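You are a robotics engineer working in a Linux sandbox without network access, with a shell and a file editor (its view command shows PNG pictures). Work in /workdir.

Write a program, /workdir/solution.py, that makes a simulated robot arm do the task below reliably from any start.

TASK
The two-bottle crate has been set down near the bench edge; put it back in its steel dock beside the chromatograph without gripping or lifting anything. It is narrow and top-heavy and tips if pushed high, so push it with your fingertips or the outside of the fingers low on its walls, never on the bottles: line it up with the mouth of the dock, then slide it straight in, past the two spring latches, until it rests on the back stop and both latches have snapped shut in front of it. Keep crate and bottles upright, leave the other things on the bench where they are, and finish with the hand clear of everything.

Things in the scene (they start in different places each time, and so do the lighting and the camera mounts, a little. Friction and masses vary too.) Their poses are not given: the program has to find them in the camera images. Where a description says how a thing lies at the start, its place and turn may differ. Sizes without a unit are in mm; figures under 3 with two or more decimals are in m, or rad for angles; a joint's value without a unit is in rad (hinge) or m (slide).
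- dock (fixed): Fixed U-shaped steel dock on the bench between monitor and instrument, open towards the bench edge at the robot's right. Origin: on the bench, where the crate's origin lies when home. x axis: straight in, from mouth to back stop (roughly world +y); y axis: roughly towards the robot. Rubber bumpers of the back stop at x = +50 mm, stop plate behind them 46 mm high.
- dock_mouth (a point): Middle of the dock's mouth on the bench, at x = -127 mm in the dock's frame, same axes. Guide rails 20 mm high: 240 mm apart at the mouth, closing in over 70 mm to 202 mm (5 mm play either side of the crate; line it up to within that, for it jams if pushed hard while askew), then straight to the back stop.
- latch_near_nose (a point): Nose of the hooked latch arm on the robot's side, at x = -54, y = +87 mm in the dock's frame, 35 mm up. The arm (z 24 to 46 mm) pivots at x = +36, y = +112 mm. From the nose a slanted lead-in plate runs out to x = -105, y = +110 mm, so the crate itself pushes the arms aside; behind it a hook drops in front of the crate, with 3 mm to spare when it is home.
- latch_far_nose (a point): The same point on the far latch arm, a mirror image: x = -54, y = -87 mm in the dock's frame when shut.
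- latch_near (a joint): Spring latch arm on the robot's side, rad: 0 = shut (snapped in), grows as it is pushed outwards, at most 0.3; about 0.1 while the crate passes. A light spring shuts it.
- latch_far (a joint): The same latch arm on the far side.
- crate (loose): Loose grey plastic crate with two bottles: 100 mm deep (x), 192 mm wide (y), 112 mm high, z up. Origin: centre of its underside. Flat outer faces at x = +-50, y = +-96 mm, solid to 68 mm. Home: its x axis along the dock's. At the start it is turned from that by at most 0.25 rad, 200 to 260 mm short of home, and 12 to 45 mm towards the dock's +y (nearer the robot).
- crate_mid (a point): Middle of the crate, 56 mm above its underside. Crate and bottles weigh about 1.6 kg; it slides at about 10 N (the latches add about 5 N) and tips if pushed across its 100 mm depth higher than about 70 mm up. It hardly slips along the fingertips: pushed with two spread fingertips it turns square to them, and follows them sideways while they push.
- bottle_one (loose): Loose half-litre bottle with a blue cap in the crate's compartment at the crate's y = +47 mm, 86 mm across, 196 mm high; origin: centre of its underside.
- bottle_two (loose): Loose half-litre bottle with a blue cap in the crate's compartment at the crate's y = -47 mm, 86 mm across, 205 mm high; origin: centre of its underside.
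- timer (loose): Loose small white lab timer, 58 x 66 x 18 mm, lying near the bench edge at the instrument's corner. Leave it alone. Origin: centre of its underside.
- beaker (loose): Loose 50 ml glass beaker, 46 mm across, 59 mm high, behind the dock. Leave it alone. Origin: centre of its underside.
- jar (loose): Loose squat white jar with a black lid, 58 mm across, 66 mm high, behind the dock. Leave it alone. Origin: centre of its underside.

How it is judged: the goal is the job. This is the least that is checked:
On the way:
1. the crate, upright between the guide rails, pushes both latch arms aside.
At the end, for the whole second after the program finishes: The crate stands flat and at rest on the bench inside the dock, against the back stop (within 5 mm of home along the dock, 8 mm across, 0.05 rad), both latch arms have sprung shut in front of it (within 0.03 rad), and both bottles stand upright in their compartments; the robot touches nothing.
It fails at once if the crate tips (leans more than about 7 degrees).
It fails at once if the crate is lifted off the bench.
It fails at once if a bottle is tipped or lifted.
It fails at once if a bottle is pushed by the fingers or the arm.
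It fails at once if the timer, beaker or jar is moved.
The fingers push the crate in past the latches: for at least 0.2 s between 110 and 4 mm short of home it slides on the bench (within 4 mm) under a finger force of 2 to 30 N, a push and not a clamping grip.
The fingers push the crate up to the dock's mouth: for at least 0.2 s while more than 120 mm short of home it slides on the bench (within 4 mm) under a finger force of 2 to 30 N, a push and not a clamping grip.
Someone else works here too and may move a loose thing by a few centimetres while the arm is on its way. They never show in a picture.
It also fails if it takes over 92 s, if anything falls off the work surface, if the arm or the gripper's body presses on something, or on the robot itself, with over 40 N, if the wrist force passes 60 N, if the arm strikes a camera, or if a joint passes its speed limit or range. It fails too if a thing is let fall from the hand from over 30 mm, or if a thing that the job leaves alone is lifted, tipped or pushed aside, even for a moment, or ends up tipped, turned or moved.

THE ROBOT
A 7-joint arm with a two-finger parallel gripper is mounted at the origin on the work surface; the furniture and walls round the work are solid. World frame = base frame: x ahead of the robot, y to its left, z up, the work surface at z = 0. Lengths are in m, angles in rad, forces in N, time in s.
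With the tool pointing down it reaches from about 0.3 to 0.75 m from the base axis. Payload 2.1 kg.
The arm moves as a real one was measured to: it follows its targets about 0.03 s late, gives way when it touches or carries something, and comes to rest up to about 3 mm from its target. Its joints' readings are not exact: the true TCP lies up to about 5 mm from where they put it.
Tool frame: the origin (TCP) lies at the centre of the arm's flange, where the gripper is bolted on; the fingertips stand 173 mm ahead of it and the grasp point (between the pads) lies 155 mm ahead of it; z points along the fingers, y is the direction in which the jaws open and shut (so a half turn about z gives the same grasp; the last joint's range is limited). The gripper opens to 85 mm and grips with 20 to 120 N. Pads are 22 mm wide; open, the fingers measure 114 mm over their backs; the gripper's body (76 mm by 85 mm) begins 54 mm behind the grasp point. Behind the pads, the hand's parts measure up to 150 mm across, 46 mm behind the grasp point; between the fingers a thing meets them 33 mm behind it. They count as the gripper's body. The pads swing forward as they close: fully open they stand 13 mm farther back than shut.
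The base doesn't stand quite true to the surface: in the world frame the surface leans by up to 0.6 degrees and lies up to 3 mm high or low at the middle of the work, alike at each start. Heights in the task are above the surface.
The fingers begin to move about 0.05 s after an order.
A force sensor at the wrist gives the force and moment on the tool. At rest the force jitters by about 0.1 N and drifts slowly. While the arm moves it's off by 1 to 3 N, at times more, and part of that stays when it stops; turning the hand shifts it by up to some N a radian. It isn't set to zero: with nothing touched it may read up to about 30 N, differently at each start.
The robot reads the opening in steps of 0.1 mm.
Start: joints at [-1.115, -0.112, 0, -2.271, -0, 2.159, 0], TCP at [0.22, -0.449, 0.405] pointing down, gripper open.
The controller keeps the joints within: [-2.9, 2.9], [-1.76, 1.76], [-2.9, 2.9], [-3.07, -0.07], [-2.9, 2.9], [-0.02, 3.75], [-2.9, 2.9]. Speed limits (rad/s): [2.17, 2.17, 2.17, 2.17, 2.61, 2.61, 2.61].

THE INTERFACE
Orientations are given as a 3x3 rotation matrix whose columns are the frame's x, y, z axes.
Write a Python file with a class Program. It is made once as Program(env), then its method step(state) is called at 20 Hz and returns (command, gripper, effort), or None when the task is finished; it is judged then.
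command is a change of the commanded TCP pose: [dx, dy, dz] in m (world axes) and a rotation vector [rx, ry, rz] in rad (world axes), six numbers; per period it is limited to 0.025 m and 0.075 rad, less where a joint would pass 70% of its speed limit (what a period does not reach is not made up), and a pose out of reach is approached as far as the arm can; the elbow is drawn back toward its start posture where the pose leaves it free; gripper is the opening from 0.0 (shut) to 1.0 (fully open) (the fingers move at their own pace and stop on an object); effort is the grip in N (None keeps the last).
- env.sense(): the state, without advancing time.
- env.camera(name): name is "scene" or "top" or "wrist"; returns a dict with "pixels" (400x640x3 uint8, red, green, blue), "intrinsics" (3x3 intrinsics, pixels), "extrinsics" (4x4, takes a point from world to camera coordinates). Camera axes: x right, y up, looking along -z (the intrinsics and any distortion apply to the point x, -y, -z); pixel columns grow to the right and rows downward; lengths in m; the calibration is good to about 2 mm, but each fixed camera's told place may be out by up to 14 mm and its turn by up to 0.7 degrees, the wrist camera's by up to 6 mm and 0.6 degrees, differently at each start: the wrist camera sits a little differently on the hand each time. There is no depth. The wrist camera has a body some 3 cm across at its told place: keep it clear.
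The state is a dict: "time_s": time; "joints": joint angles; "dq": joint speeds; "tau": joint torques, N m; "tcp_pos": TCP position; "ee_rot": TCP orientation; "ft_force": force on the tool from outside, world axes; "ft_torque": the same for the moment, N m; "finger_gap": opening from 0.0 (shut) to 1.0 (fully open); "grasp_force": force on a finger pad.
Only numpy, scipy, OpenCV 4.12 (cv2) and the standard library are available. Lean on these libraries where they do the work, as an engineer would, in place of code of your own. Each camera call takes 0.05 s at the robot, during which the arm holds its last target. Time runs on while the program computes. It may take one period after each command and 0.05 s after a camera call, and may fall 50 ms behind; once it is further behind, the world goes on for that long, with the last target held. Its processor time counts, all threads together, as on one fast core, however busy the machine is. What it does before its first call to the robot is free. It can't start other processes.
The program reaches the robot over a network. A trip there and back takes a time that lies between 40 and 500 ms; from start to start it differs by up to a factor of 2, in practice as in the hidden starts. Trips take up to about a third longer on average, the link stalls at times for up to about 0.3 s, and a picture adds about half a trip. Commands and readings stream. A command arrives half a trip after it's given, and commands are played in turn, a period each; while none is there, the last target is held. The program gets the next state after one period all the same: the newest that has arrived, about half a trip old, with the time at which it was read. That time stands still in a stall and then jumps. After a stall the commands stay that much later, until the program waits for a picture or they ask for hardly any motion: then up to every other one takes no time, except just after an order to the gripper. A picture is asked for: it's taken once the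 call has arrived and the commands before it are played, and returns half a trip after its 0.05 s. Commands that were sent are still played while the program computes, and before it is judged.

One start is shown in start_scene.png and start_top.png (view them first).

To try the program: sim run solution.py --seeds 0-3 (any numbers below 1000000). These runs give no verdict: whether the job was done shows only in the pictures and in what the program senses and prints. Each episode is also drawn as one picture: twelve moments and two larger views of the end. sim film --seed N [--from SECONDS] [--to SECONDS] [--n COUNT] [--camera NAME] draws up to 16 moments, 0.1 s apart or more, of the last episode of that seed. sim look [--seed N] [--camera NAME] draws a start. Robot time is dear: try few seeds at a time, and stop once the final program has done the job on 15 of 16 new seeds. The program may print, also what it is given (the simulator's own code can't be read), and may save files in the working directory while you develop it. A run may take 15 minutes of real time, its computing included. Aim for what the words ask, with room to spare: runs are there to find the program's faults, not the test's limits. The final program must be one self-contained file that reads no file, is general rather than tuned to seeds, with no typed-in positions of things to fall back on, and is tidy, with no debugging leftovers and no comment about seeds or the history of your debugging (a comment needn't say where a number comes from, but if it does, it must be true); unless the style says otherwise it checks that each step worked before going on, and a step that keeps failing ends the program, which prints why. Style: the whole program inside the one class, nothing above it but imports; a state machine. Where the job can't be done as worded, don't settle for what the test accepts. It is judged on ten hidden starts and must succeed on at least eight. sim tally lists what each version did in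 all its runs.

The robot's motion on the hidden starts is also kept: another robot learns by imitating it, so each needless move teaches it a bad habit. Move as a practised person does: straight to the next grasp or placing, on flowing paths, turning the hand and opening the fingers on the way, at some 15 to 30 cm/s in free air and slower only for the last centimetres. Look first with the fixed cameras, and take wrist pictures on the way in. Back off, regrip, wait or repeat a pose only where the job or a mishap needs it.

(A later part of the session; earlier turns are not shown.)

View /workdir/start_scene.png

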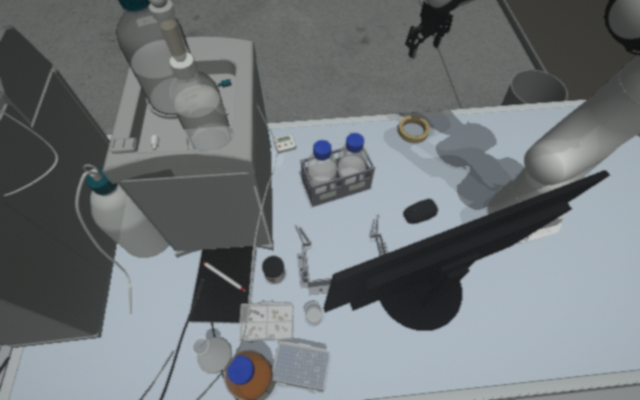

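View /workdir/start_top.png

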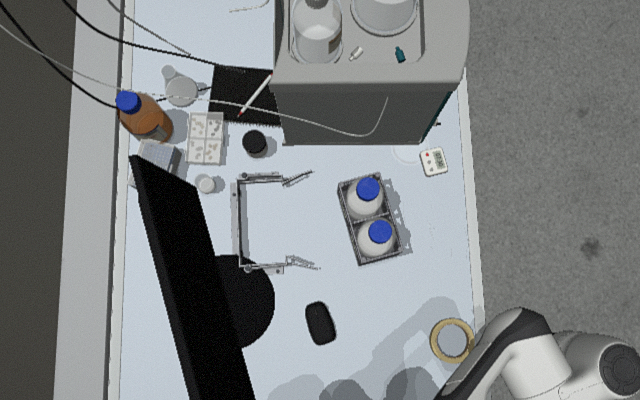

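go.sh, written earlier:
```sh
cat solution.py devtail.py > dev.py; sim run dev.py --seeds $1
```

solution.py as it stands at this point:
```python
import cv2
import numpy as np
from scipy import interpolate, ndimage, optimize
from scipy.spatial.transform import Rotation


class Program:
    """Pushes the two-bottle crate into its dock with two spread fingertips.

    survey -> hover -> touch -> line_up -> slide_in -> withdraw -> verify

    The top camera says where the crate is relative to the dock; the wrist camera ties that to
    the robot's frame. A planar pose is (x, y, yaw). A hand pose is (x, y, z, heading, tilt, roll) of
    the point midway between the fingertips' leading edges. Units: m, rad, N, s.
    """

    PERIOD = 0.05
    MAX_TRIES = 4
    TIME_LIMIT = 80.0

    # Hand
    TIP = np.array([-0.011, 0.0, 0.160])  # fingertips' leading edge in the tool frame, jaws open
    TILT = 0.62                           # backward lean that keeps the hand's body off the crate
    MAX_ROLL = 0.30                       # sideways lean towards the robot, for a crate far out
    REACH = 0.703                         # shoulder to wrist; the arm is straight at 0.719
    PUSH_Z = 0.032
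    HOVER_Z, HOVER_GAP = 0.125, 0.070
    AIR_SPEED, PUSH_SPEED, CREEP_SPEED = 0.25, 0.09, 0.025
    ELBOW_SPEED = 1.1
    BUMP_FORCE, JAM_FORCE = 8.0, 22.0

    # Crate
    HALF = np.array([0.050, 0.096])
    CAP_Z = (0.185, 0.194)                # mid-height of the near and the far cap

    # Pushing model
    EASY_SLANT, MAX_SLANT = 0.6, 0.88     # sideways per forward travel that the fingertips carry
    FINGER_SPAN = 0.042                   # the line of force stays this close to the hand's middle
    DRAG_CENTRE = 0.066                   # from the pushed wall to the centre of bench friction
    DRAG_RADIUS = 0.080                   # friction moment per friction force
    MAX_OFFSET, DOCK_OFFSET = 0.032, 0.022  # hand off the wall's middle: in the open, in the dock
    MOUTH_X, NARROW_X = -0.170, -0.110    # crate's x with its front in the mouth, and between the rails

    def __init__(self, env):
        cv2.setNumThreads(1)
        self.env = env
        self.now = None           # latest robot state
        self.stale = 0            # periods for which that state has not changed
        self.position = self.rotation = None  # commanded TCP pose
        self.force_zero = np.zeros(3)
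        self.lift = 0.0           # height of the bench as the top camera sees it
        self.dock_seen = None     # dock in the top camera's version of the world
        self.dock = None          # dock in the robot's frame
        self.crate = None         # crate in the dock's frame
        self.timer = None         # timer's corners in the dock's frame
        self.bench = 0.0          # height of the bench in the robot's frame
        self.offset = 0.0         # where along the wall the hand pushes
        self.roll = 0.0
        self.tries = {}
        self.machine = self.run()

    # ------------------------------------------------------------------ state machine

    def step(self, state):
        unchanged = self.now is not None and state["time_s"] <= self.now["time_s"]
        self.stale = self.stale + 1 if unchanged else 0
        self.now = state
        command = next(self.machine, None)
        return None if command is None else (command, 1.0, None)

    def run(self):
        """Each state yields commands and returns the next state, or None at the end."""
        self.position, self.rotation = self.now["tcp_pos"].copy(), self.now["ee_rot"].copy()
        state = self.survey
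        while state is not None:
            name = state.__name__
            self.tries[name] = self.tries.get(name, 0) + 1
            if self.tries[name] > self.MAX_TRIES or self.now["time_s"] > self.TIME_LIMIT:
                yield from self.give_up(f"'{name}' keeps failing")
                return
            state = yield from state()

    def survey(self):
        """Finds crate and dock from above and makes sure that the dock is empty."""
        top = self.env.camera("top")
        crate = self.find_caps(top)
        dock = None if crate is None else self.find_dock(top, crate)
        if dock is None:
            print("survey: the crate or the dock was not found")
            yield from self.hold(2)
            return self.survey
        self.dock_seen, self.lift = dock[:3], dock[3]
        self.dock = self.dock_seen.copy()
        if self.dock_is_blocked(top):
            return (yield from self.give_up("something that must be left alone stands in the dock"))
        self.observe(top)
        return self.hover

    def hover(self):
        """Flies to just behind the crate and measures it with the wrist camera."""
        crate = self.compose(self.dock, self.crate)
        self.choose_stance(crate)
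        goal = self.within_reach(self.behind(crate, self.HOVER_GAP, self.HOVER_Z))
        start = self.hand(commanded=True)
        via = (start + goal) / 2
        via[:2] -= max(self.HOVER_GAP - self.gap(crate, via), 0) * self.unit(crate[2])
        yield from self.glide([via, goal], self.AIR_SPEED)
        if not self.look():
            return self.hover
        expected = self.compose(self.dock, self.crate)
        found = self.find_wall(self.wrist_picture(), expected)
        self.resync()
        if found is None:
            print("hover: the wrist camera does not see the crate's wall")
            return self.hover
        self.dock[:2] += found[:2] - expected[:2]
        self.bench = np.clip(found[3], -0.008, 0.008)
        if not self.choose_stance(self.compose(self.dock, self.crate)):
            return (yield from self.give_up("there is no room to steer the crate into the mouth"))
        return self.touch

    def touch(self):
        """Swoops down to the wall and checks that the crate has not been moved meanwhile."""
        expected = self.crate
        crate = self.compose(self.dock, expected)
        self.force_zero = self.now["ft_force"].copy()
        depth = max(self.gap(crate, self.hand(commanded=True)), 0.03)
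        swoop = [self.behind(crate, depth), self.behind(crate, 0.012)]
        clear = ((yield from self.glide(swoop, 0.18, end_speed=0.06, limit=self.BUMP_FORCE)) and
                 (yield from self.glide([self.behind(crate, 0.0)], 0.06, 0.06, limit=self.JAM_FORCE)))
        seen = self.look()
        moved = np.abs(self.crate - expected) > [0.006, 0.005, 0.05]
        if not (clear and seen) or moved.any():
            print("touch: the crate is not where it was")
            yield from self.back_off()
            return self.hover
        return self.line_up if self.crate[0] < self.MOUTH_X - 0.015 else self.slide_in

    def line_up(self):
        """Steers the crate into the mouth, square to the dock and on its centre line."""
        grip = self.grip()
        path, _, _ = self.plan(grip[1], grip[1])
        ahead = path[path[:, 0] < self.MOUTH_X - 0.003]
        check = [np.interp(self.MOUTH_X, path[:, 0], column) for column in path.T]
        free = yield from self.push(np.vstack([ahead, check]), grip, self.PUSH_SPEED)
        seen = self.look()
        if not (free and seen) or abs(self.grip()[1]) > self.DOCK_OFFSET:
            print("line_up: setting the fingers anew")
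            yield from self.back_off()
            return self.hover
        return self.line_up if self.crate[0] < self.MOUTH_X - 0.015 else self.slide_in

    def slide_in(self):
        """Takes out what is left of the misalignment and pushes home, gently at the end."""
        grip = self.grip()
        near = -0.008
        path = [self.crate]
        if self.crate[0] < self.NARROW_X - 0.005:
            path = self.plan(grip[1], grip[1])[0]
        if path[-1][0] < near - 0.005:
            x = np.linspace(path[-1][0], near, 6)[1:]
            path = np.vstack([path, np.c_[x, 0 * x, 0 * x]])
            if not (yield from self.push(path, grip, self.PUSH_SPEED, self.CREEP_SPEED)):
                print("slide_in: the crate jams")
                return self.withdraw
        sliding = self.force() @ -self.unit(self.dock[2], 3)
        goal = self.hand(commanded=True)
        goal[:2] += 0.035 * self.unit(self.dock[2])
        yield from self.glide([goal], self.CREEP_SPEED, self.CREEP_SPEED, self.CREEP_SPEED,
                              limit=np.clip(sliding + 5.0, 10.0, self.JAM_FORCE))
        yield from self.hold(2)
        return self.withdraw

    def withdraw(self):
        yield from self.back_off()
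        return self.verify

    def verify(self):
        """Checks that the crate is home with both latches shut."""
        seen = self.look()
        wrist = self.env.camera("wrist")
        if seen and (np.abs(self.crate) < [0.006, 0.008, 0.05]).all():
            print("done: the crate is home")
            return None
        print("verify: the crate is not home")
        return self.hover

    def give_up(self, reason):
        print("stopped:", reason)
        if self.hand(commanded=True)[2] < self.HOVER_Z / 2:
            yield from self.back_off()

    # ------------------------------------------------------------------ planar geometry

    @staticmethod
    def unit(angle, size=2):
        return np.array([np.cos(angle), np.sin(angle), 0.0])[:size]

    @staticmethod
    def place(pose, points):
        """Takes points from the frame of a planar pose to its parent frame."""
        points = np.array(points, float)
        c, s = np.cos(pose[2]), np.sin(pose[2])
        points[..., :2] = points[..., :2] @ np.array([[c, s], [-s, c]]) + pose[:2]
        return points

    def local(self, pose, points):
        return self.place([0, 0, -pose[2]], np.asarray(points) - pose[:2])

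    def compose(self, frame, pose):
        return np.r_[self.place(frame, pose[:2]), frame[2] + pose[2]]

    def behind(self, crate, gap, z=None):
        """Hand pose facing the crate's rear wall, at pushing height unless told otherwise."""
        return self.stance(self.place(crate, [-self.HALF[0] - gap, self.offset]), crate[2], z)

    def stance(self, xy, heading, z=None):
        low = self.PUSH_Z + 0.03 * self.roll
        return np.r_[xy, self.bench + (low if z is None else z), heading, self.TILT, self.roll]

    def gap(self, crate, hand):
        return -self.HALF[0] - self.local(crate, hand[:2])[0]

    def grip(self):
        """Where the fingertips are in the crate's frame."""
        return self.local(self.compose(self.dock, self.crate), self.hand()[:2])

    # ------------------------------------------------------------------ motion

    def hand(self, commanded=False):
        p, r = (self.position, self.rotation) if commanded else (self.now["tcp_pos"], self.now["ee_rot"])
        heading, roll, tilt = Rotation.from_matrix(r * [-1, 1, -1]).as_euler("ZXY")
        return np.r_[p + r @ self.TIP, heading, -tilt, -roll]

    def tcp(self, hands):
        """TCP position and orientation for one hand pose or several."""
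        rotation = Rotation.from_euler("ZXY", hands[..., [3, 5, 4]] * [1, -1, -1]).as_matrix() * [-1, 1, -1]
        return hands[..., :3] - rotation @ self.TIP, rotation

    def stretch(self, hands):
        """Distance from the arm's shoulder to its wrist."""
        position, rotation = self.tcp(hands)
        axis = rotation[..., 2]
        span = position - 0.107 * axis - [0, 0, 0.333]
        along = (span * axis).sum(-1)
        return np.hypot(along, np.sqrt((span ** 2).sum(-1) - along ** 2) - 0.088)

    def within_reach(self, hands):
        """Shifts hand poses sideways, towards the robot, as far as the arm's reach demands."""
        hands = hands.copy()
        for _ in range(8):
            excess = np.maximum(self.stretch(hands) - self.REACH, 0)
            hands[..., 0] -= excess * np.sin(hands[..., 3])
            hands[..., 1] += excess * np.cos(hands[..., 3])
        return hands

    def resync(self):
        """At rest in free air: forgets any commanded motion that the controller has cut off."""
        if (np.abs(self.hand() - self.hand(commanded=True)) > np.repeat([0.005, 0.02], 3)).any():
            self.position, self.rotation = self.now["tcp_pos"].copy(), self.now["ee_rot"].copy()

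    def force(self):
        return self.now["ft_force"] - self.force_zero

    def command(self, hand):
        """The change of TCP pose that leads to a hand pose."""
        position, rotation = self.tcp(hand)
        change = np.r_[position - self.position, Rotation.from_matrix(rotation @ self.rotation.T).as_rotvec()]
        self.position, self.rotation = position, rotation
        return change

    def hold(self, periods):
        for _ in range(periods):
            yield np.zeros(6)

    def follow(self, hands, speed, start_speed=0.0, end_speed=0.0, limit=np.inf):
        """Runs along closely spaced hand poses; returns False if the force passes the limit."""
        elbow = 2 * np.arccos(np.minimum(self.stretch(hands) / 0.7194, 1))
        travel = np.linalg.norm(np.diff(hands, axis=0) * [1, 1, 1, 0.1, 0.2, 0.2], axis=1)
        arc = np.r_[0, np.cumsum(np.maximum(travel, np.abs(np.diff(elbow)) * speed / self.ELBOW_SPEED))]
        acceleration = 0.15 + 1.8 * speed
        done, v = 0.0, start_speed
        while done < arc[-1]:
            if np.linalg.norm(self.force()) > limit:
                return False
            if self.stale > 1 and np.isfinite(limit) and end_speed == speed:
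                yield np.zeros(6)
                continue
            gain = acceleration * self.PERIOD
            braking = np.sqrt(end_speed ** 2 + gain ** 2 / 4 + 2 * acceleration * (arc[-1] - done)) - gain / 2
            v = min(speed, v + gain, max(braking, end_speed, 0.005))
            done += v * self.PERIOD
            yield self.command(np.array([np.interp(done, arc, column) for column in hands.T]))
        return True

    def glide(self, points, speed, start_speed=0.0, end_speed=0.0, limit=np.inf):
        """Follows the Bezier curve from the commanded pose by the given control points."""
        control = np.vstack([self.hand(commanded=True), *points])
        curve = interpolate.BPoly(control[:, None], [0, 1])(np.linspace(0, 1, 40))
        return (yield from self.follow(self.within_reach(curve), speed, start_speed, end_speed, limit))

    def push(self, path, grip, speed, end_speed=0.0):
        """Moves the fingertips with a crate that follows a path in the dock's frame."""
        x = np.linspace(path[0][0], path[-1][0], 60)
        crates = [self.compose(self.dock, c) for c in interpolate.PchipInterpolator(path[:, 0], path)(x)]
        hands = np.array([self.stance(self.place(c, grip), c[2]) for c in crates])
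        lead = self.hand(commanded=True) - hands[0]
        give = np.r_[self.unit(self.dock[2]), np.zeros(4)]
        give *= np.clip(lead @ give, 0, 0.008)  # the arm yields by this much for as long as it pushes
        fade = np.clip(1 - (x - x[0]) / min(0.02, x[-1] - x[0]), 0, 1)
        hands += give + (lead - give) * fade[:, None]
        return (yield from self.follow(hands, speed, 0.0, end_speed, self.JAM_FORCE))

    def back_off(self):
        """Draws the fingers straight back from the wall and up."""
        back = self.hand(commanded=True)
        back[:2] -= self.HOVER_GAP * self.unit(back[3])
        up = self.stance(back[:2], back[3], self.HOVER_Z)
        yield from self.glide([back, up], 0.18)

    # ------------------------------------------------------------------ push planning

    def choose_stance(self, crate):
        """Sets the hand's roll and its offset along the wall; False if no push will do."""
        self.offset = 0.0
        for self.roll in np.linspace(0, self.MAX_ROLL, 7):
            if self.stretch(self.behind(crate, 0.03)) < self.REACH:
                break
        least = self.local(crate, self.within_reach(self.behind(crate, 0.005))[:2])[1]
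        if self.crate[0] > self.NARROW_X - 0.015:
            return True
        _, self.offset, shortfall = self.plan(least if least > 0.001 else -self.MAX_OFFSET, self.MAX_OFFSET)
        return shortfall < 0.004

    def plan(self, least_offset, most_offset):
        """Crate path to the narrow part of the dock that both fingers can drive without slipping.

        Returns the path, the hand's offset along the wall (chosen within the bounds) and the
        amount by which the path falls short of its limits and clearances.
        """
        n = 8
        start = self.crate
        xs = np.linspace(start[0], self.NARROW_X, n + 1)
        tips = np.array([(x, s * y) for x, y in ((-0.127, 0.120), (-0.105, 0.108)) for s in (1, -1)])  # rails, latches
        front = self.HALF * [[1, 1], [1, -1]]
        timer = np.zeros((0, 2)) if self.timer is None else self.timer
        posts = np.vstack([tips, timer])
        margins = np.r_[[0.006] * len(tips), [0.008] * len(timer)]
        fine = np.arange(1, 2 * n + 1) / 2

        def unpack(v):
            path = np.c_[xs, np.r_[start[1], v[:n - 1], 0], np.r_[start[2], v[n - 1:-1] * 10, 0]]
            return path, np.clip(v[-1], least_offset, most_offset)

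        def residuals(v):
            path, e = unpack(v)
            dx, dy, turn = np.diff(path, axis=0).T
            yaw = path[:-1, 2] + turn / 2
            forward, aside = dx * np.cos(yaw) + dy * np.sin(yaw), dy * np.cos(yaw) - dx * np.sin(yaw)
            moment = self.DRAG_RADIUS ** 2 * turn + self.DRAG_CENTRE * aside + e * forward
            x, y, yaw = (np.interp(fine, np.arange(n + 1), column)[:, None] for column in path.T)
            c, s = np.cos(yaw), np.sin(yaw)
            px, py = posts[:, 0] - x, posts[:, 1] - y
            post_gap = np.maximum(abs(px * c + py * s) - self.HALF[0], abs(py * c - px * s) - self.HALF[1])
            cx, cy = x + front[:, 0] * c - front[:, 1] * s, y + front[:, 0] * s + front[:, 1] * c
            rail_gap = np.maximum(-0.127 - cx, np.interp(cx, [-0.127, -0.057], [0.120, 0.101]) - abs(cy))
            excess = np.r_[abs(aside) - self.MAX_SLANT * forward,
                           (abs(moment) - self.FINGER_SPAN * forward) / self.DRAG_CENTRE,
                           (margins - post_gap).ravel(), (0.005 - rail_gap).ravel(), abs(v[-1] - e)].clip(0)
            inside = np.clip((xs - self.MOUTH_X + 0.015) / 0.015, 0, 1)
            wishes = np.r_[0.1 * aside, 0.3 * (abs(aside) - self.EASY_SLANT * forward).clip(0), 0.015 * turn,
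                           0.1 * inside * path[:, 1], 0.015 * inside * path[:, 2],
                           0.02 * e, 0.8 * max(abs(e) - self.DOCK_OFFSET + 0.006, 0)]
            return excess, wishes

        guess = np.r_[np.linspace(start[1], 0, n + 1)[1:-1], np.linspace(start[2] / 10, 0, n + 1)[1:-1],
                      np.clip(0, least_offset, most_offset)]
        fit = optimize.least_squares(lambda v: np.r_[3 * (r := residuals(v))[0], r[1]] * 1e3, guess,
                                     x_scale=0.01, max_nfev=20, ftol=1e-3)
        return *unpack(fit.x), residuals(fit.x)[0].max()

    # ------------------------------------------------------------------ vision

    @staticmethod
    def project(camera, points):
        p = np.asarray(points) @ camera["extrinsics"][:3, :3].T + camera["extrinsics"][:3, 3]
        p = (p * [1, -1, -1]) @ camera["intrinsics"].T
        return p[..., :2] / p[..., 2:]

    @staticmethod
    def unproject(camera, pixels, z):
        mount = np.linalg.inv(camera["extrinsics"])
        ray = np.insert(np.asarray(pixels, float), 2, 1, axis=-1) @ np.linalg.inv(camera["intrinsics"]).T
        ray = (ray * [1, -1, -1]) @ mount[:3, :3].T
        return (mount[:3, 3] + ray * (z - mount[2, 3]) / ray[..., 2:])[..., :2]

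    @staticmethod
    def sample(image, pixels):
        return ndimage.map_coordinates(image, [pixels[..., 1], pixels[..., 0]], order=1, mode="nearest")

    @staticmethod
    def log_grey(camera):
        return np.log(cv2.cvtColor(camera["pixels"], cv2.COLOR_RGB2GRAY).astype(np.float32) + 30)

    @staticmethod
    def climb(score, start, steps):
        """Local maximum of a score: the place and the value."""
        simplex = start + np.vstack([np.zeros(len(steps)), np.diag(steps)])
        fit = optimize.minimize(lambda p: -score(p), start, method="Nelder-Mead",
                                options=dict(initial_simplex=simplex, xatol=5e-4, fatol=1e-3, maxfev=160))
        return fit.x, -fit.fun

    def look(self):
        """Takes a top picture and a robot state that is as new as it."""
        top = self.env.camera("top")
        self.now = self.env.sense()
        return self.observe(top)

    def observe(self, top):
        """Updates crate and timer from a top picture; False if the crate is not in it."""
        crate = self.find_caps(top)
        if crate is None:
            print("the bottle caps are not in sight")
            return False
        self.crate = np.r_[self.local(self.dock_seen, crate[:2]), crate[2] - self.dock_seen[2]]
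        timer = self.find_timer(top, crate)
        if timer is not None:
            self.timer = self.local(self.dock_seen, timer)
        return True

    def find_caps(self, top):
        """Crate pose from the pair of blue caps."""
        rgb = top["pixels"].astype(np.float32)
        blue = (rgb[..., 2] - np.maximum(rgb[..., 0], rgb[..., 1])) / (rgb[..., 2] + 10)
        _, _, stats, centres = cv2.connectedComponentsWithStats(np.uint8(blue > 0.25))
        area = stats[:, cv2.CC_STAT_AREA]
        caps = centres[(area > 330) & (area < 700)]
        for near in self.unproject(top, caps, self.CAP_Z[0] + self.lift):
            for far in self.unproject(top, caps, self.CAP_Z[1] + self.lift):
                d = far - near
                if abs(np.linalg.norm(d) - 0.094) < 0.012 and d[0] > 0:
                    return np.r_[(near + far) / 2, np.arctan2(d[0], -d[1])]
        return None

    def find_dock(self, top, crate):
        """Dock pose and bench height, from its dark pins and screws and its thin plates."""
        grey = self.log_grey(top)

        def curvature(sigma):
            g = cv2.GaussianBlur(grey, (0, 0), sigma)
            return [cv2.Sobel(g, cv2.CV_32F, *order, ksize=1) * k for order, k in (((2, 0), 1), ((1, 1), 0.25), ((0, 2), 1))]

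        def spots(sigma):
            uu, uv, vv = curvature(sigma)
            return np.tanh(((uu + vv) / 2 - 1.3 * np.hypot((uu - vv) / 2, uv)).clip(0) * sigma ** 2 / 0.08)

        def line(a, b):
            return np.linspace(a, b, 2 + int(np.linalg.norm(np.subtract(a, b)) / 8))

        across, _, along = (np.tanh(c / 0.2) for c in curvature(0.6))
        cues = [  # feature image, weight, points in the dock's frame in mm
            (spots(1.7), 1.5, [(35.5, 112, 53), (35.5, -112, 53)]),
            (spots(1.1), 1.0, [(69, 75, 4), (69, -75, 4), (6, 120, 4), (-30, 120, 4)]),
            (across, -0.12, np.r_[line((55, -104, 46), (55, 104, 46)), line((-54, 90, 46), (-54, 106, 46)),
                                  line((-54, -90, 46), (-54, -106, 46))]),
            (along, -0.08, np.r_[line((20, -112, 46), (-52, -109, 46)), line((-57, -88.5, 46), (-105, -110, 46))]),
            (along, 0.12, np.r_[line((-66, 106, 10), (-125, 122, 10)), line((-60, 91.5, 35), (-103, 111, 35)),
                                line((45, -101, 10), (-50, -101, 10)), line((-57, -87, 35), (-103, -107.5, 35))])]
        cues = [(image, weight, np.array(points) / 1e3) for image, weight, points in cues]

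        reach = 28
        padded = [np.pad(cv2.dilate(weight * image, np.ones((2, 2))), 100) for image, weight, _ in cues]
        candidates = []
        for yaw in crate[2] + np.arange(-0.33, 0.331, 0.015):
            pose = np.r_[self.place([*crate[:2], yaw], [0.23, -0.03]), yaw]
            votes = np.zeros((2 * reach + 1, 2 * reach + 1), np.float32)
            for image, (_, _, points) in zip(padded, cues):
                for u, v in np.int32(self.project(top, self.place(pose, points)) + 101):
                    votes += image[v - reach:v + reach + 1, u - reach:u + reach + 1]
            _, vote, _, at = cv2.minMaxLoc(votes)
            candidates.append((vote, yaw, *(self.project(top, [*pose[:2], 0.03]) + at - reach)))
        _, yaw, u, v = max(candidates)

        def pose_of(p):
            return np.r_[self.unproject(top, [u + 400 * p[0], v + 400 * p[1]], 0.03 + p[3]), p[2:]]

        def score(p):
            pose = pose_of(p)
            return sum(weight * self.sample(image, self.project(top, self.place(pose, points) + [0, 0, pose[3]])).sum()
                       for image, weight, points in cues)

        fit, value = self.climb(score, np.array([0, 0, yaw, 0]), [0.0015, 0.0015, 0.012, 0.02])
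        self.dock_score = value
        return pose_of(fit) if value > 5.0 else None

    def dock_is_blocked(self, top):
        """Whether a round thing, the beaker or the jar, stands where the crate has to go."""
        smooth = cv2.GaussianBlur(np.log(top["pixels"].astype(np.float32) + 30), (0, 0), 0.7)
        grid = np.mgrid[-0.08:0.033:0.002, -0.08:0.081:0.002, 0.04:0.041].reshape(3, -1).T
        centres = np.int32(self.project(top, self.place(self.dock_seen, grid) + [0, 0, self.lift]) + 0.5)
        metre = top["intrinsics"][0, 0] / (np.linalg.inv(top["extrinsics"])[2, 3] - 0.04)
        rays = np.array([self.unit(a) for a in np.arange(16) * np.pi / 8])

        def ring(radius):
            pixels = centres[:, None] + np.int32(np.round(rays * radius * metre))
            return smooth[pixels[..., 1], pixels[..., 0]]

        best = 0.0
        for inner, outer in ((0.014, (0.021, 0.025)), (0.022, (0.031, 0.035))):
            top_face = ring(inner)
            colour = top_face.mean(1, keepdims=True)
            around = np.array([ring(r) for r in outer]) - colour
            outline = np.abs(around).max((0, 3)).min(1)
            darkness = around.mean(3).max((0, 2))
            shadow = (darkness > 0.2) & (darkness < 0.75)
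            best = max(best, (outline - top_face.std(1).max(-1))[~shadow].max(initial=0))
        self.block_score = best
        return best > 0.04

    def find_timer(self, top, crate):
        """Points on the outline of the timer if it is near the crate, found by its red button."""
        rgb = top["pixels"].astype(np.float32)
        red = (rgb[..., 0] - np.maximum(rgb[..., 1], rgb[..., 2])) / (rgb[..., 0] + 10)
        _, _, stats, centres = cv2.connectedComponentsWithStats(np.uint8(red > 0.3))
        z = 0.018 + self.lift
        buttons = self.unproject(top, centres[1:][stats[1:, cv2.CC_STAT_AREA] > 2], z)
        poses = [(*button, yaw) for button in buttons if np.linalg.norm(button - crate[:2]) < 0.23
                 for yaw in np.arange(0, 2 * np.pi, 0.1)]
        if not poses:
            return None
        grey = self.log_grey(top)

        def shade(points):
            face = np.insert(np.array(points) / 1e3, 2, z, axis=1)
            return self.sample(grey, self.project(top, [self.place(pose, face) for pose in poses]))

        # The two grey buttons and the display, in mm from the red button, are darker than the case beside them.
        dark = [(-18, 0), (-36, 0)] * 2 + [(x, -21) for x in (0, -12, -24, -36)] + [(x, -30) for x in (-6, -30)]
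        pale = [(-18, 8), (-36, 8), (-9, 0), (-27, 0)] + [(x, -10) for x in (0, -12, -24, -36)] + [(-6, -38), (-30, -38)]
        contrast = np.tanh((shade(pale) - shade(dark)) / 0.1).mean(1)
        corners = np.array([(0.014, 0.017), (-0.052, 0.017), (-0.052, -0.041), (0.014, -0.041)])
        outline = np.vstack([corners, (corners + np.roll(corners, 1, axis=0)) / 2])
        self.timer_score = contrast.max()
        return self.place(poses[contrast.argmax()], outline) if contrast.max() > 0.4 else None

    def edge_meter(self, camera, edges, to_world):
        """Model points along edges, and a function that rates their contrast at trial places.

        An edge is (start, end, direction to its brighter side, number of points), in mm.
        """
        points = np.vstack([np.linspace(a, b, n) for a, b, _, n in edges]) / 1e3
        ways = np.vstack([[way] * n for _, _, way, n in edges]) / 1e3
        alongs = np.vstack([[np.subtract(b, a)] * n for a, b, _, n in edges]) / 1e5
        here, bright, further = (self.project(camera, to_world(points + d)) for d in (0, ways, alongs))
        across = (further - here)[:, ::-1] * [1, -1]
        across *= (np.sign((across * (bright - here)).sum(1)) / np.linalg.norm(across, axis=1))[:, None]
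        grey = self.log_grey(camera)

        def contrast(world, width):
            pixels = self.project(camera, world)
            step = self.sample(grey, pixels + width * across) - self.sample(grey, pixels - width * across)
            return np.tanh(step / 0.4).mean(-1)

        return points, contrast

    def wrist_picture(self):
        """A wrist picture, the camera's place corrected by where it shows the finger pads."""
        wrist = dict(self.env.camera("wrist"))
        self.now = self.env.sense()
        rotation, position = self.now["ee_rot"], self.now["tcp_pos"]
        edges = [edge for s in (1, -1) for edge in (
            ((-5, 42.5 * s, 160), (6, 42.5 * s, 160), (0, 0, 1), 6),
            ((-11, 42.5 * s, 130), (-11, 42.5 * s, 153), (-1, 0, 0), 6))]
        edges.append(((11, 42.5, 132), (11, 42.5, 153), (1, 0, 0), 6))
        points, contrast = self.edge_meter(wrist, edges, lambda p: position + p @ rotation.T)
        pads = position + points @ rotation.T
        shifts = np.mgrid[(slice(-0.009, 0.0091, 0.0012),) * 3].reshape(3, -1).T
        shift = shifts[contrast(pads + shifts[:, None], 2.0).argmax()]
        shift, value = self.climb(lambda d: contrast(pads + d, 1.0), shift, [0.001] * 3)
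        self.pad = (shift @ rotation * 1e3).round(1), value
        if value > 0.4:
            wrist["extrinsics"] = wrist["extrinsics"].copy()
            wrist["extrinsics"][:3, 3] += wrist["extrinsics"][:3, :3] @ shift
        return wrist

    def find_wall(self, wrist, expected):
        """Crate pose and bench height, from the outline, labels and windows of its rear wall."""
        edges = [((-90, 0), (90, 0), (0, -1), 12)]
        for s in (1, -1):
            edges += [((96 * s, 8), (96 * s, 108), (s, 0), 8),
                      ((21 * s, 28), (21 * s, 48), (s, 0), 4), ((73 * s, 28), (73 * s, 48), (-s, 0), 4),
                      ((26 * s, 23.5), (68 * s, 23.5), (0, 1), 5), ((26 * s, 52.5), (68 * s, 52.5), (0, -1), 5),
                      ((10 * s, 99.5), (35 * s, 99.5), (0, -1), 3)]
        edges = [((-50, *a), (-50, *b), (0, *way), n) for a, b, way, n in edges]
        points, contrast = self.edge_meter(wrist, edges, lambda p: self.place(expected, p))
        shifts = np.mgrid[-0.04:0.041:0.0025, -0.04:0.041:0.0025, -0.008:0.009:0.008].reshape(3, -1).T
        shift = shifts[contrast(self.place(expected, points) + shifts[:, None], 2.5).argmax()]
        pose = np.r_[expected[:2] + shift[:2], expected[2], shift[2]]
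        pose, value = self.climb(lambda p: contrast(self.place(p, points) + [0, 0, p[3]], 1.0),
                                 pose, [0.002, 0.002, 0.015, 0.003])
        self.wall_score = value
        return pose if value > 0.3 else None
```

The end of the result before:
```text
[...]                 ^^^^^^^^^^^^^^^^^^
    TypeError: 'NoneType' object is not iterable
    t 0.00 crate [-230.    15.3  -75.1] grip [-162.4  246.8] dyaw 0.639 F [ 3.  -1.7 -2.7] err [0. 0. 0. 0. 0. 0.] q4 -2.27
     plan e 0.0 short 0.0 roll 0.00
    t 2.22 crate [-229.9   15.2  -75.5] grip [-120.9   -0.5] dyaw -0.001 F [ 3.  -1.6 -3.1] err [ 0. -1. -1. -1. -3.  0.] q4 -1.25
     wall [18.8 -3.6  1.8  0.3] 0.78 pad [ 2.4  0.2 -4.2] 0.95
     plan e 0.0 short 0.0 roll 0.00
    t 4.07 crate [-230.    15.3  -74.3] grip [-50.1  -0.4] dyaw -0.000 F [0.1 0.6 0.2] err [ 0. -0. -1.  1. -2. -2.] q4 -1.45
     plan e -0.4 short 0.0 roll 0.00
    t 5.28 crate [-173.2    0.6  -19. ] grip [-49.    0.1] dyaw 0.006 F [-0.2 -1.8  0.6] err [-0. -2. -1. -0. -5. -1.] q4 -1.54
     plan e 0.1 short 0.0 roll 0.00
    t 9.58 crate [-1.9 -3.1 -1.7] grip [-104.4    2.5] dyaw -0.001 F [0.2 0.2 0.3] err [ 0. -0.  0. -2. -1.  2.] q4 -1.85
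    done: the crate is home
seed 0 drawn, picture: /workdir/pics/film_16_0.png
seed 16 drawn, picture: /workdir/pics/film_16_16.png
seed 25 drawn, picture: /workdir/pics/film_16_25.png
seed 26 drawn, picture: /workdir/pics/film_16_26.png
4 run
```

```bash
cd /workdir; cat ed1.py > ed.py; cat >> ed.py <<'E'
rep('''        seen = self.look()
        wrist = self.env.camera("wrist")
''','''        yield from self.hold(1)
        seen = self.look()
        wrist = self.wrist_picture()
''')
rep('''        self.dock[:2] += found[:2] - expected[:2]
''','''        self.dock[2] = (self.dock_seen[2] + found[2] - self.crate[2]) / 2  # both cameras are equally unsure of yaw
        self.dock[:2] += found[:2] - self.place(self.dock, self.crate[:2])
''')
open('solution.py','w').write(s)
E
python3 ed.py; cat >> devtail.py <<'E'
    def wrist_picture(s):
        w = Base.wrist_picture(s); s.pics.append(('wristc', s.now['time_s'], {**w, 'dock': s.dock.copy(), 'crate': s.crate.copy()})); return w
E
rm d/r_*; sh go.sh 25,40-44 | grep -v 'drawn'
```

```text
seed 25: ran (12.25 s, 0.05 s of it while the program computed)
  peaks (forces smoothed over 0.04 s; joint_speed as a share of its limit): {'wrist_N': 21.88, 'joint_speed': 0.51}
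  printed:
    t 0.00 crate [-254.3   17.1  207.3] grip [-39.4 336. ] dyaw 0.152 F [ 0.6 -4.4  0. ] err [0. 0. 0. 0. 0. 0.] q4 -2.27
     plan e 0.0 short 0.0 roll 0.20
    t 2.24 crate [-254.2   17.1  209.8] grip [-120.7   90.3] dyaw -0.002 F [ 0.2 -4.2  0.2] err [ 0. -1. -1.  0. -4. -3.] q4 -0.89
     wall [7.5 3.8 3.5 8.1] 0.57 pad [ 1.1  2.6 -3.1] 0.93
     plan e 0.0 short 0.0 roll 0.25
    t 4.33 crate [-254.2   17.2  209.6] grip [-50.5  -0.3] dyaw -0.001 F [-0.  -0.1  1.5] err [ 0. -0. -0. -1. -3. -5.] q4 -1.18
     plan e -0.3 short 0.0 roll 0.25
    t 5.77 crate [-174.6    7.1   39.3] grip [-48.2  -2.3] dyaw -0.012 F [-0.4 -2.2  0.4] err [-0. -3. -1.  1. -7. -3.] q4 -1.68
     plan e -2.3 short 0.0 roll 0.25
    t 10.65 crate [ 0.   0.2 -1.6] grip [-99.1  -3.2] dyaw -0.002 F [-0.1  0.2 -0.1] err [ 1. -1.  0. -3. -1.  2.] q4 -2.04
    done: the crate is home
    id 87007 {'survey': 1, 'hover': 1, 'touch': 1, 'line_up': 1, 'slide_in': 1, 'withdraw': 1, 'verify': 1}
seed 40: ran (11.59 s)
  peaks (forces smoothed over 0.04 s; joint_speed as a share of its limit): {'wrist_N': 16.9, 'joint_speed': 0.3}
  printed:
    t 0.00 crate [-225.4   32.9 -193.7] grip [-251.4  198.2] dyaw 0.699 F [-1.1  1.   1.6] err [0. 0. 0. 0. 0. 0.] q4 -2.27
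     plan e 0.0 short 0.0 roll 0.00
    t 2.17 crate [-225.5   32.9 -193.3] grip [-120.7    0.2] dyaw -0.001 F [-1.3  0.2  2.1] err [-0. -1. -1. -1. -3. -2.] q4 -1.75
     wall [15.8 17.   8.1 -0.2] 0.76 pad [-0.4  2.8  1.8] 0.96
     plan e 0.0 short 0.0 roll 0.00
    t 4.15 crate [-225.3   32.8 -193.7] grip [-50.9  -0.5] dyaw 0.000 F [ 0.2 -0.2 -0.2] err [ 0. -1. -1.  0. -3. -2.] q4 -1.92
     plan e -0.5 short 0.0 roll 0.00
    t 5.46 crate [-171.4    4.9  -37.5] grip [-50.5  -0.3] dyaw -0.001 F [-0.8 -2.1 -0.1] err [-1. -2. -0. -2. -6.  1.] q4 -1.86
     plan e -0.3 short 0.0 roll 0.00
    t 9.88 crate [ 0.9 -1.4 -3.1] grip [-108.1    0.3] dyaw -0.000 F [-0.1 -0.4 -0.4] err [ 0. -1.  0. -3. -1.  2.] q4 -2.06
    done: the crate is home
    id 65572 {'survey': 1, 'hover': 1, 'touch': 1, 'line_up': 1, 'slide_in': 1, 'withdraw': 1, 'verify': 1}
seed 41: ran (11.94 s, 0.22 s of it while the program computed)
  peaks (forces smoothed over 0.04 s; joint_speed as a share of its limit): {'wrist_N': 15.59, 'joint_speed': 0.51}
  printed:
    t 0.00 crate [-243.1   29.4  176.1] grip [-65.5 302.9] dyaw 0.247 F [-2.4  1.5  4.3] err [0. 0. 0. 0. 0. 0.] q4 -2.27
     plan e 3.7 short 0.0 roll 0.00
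    t 2.33 crate [-243.2   29.4  175. ] grip [-121.    70.1] dyaw 0.001 F [-2.6  1.4  4.6] err [-0. -1. -1. -0. -3. -2.] q4 -0.89
     wall [13.5 -1.6  6.3  1.5] 0.65 pad [-4.9 -0.9 -6.5] 0.96
     plan e 3.5 short 0.0 roll 0.10
    t 4.55 crate [-242.9   29.4  170.8] grip [-50.8   3.3] dyaw 0.003 F [ 0.1 -0.2 -0.1] err [ 0. -0. -1. -1. -3. -4.] q4 -1.19
     plan e 3.3 short 0.0 roll 0.10
    t 5.97 crate [-173.3    7.7   28.5] grip [-49.9   2.2] dyaw -0.009 F [ 0.  -2.6  0.4] err [-1. -3. -1.  1. -6. -3.] q4 -1.57
     plan e 2.2 short 0.0 roll 0.10
    t 10.31 crate [-2.2 -0.7 -4.7] grip [-106.     1.8] dyaw 0.002 F [ 0.  -0.1  0.1] err [ 1. -1.  0. -3. -1.  2.] q4 -1.91
    done: the crate is home
    id 55724 {'survey': 1, 'hover': 1, 'touch': 1, 'line_up': 1, 'slide_in': 1, 'withdraw': 1, 'verify': 1}
seed 42: ran (11.74 s, 0.12 s of it while the program computed)
  peaks (forces smoothed over 0.04 s; joint_speed as a share of its limit): {'wrist_N': 18.23, 'joint_speed': 0.32}
  printed:
    t 0.00 crate [-225.6   15.2  129.7] grip [-226.9  331.9] dyaw 0.387 F [-4.6 -4.1  1.4] err [0. 0. 0. 0. 0. 0.] q4 -2.27
     plan e 0.0 short 0.0 roll 0.00
    t 2.41 crate [-225.5   15.3  130.3] grip [-121.    -0.2] dyaw -0.001 F [-4.6 -4.1  2.1] err [ 0. -1. -1. -1. -4. -0.] q4 -1.37
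     wall [-2.1 10.8 12.2  2.7] 0.57 pad [-0.7  1.4 -2.2] 0.82
     plan e 0.0 short 0.0 roll 0.00
    t 4.37 crate [-225.6   15.3  128.6] grip [-50.6  -0.4] dyaw 0.002 F [ 0.   0.1 -0.3] err [ 0. -1. -1.  0. -3. -2.] q4 -1.67
     plan e -0.4 short 0.0 roll 0.00
    t 5.56 crate [-172.7    3.9   24.1] grip [-50.   -0.7] dyaw -0.006 F [-1.2 -2.7 -0.2] err [-0. -3. -0.  1. -5. -2.] q4 -1.84
     plan e -0.7 short 0.0 roll 0.00
    t 10.12 crate [ 0.7 -1.  -4.9] grip [-105.4   -0.6] dyaw 0.002 F [ 0.3 -0.1 -0.4] err [ 0. -1.  0. -3. -0.  2.] q4 -2.05
    done: the crate is home
    id 84936 {'survey': 1, 'hover': 1, 'touch': 1, 'line_up': 1, 'slide_in': 1, 'withdraw': 1, 'verify': 1}
seed 43: ran (11.72 s, 0.15 s of it while the program computed)
  peaks (forces smoothed over 0.04 s; joint_speed as a share of its limit): {'wrist_N': 15.69, 'joint_speed': 0.53}
  printed:
    t 0.00 crate [-252.5   25.3  168.8] grip [-55.6 302.7] dyaw 0.299 F [ 3.   3.5 -1.5] err [0. 0. 0. 0. 0. 0.] q4 -2.27
     plan e 0.0 short 0.0 roll 0.15
    t 2.34 crate [-252.6   25.4  166.4] grip [-121.    61.5] dyaw 0.002 F [ 2.9  3.4 -1.3] err [ 0. -1. -1. -0. -4. -2.] q4 -0.89
     wall [ 3.6 -2.8 -6.1  5.1] 0.66 pad [-5.8 -0.9 -3.3] 0.95
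     plan e 0.0 short 0.0 roll 0.15
    t 4.29 crate [-252.5   25.3  162.6] grip [-50.3  -0.4] dyaw 0.003 F [0.2 0.6 0.3] err [ 0. -0. -1. -1. -3. -5.] q4 -1.16
     plan e -0.4 short 0.0 roll 0.15
    t 5.80 crate [-175.2    6.9   27.8] grip [-48.7  -0.9] dyaw -0.009 F [-1.1 -3.5 -0.2] err [-1. -4. -1.  1. -8. -3.] q4 -1.59
     plan e -0.9 short 0.0 roll 0.15
    t 10.07 crate [-2.  -0.3  3. ] grip [-104.9   -0.5] dyaw -0.006 F [ 0.3  0.3 -0.3] err [ 0. -0.  0. -3.  1.  0.] q4 -1.92
    done: the crate is home
    id 41967 {'survey': 1, 'hover': 1, 'touch': 1, 'line_up': 1, 'slide_in': 1, 'withdraw': 1, 'verify': 1}
seed 44: ran (11.25 s, 0.17 s of it while the program computed)
  peaks (forces smoothed over 0.04 s; joint_speed as a share of its limit): {'wrist_N': 14.46, 'joint_speed': 0.45}
  printed:
    t 0.00 crate [-223.9   22.7  216.8] grip [-162.5  360.1] dyaw 0.202 F [ 4.1 -1.7  2.5] err [0. 0. 0. 0. 0. 0.] q4 -2.27
     plan e 10.7 short 0.0 roll 0.00
    t 2.44 crate [-223.9   22.7  217.5] grip [-121.1   11. ] dyaw -0.001 F [ 3.7 -2.   3.2] err [-0. -1. -1. -0. -4. -1.] q4 -1.20
     wall [-9.8  1.2  0.9  0.8] 0.76 pad [-1.1  2.8 -6.6] 0.95
     plan e 10.8 short 0.0 roll 0.00
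    t 4.36 crate [-223.9   22.7  214.6] grip [-50.4  10.6] dyaw 0.004 F [ 0.3  0.4 -0.3] err [ 0. -0. -0.  1. -2. -3.] q4 -1.59
     plan e 10.6 short 0.0 roll 0.00
    t 5.48 crate [-175.     8.1   41.4] grip [-48.5   9.7] dyaw -0.007 F [-1.6 -3.7  0.7] err [-1. -3. -0.  2. -6. -3.] q4 -1.82
     plan e 9.7 short 0.0 roll 0.00
    t 9.70 crate [-0.6 -0.6 -2.2] grip [-106.8    9.6] dyaw -0.001 F [-0.  -0.4 -0.4] err [ 1. -1.  0. -3. -1.  2.] q4 -2.08
    done: the crate is home
    id 40794 {'survey': 1, 'hover': 1, 'touch': 1, 'line_up': 1, 'slide_in': 1, 'withdraw': 1, 'verify': 1}
6 run
```

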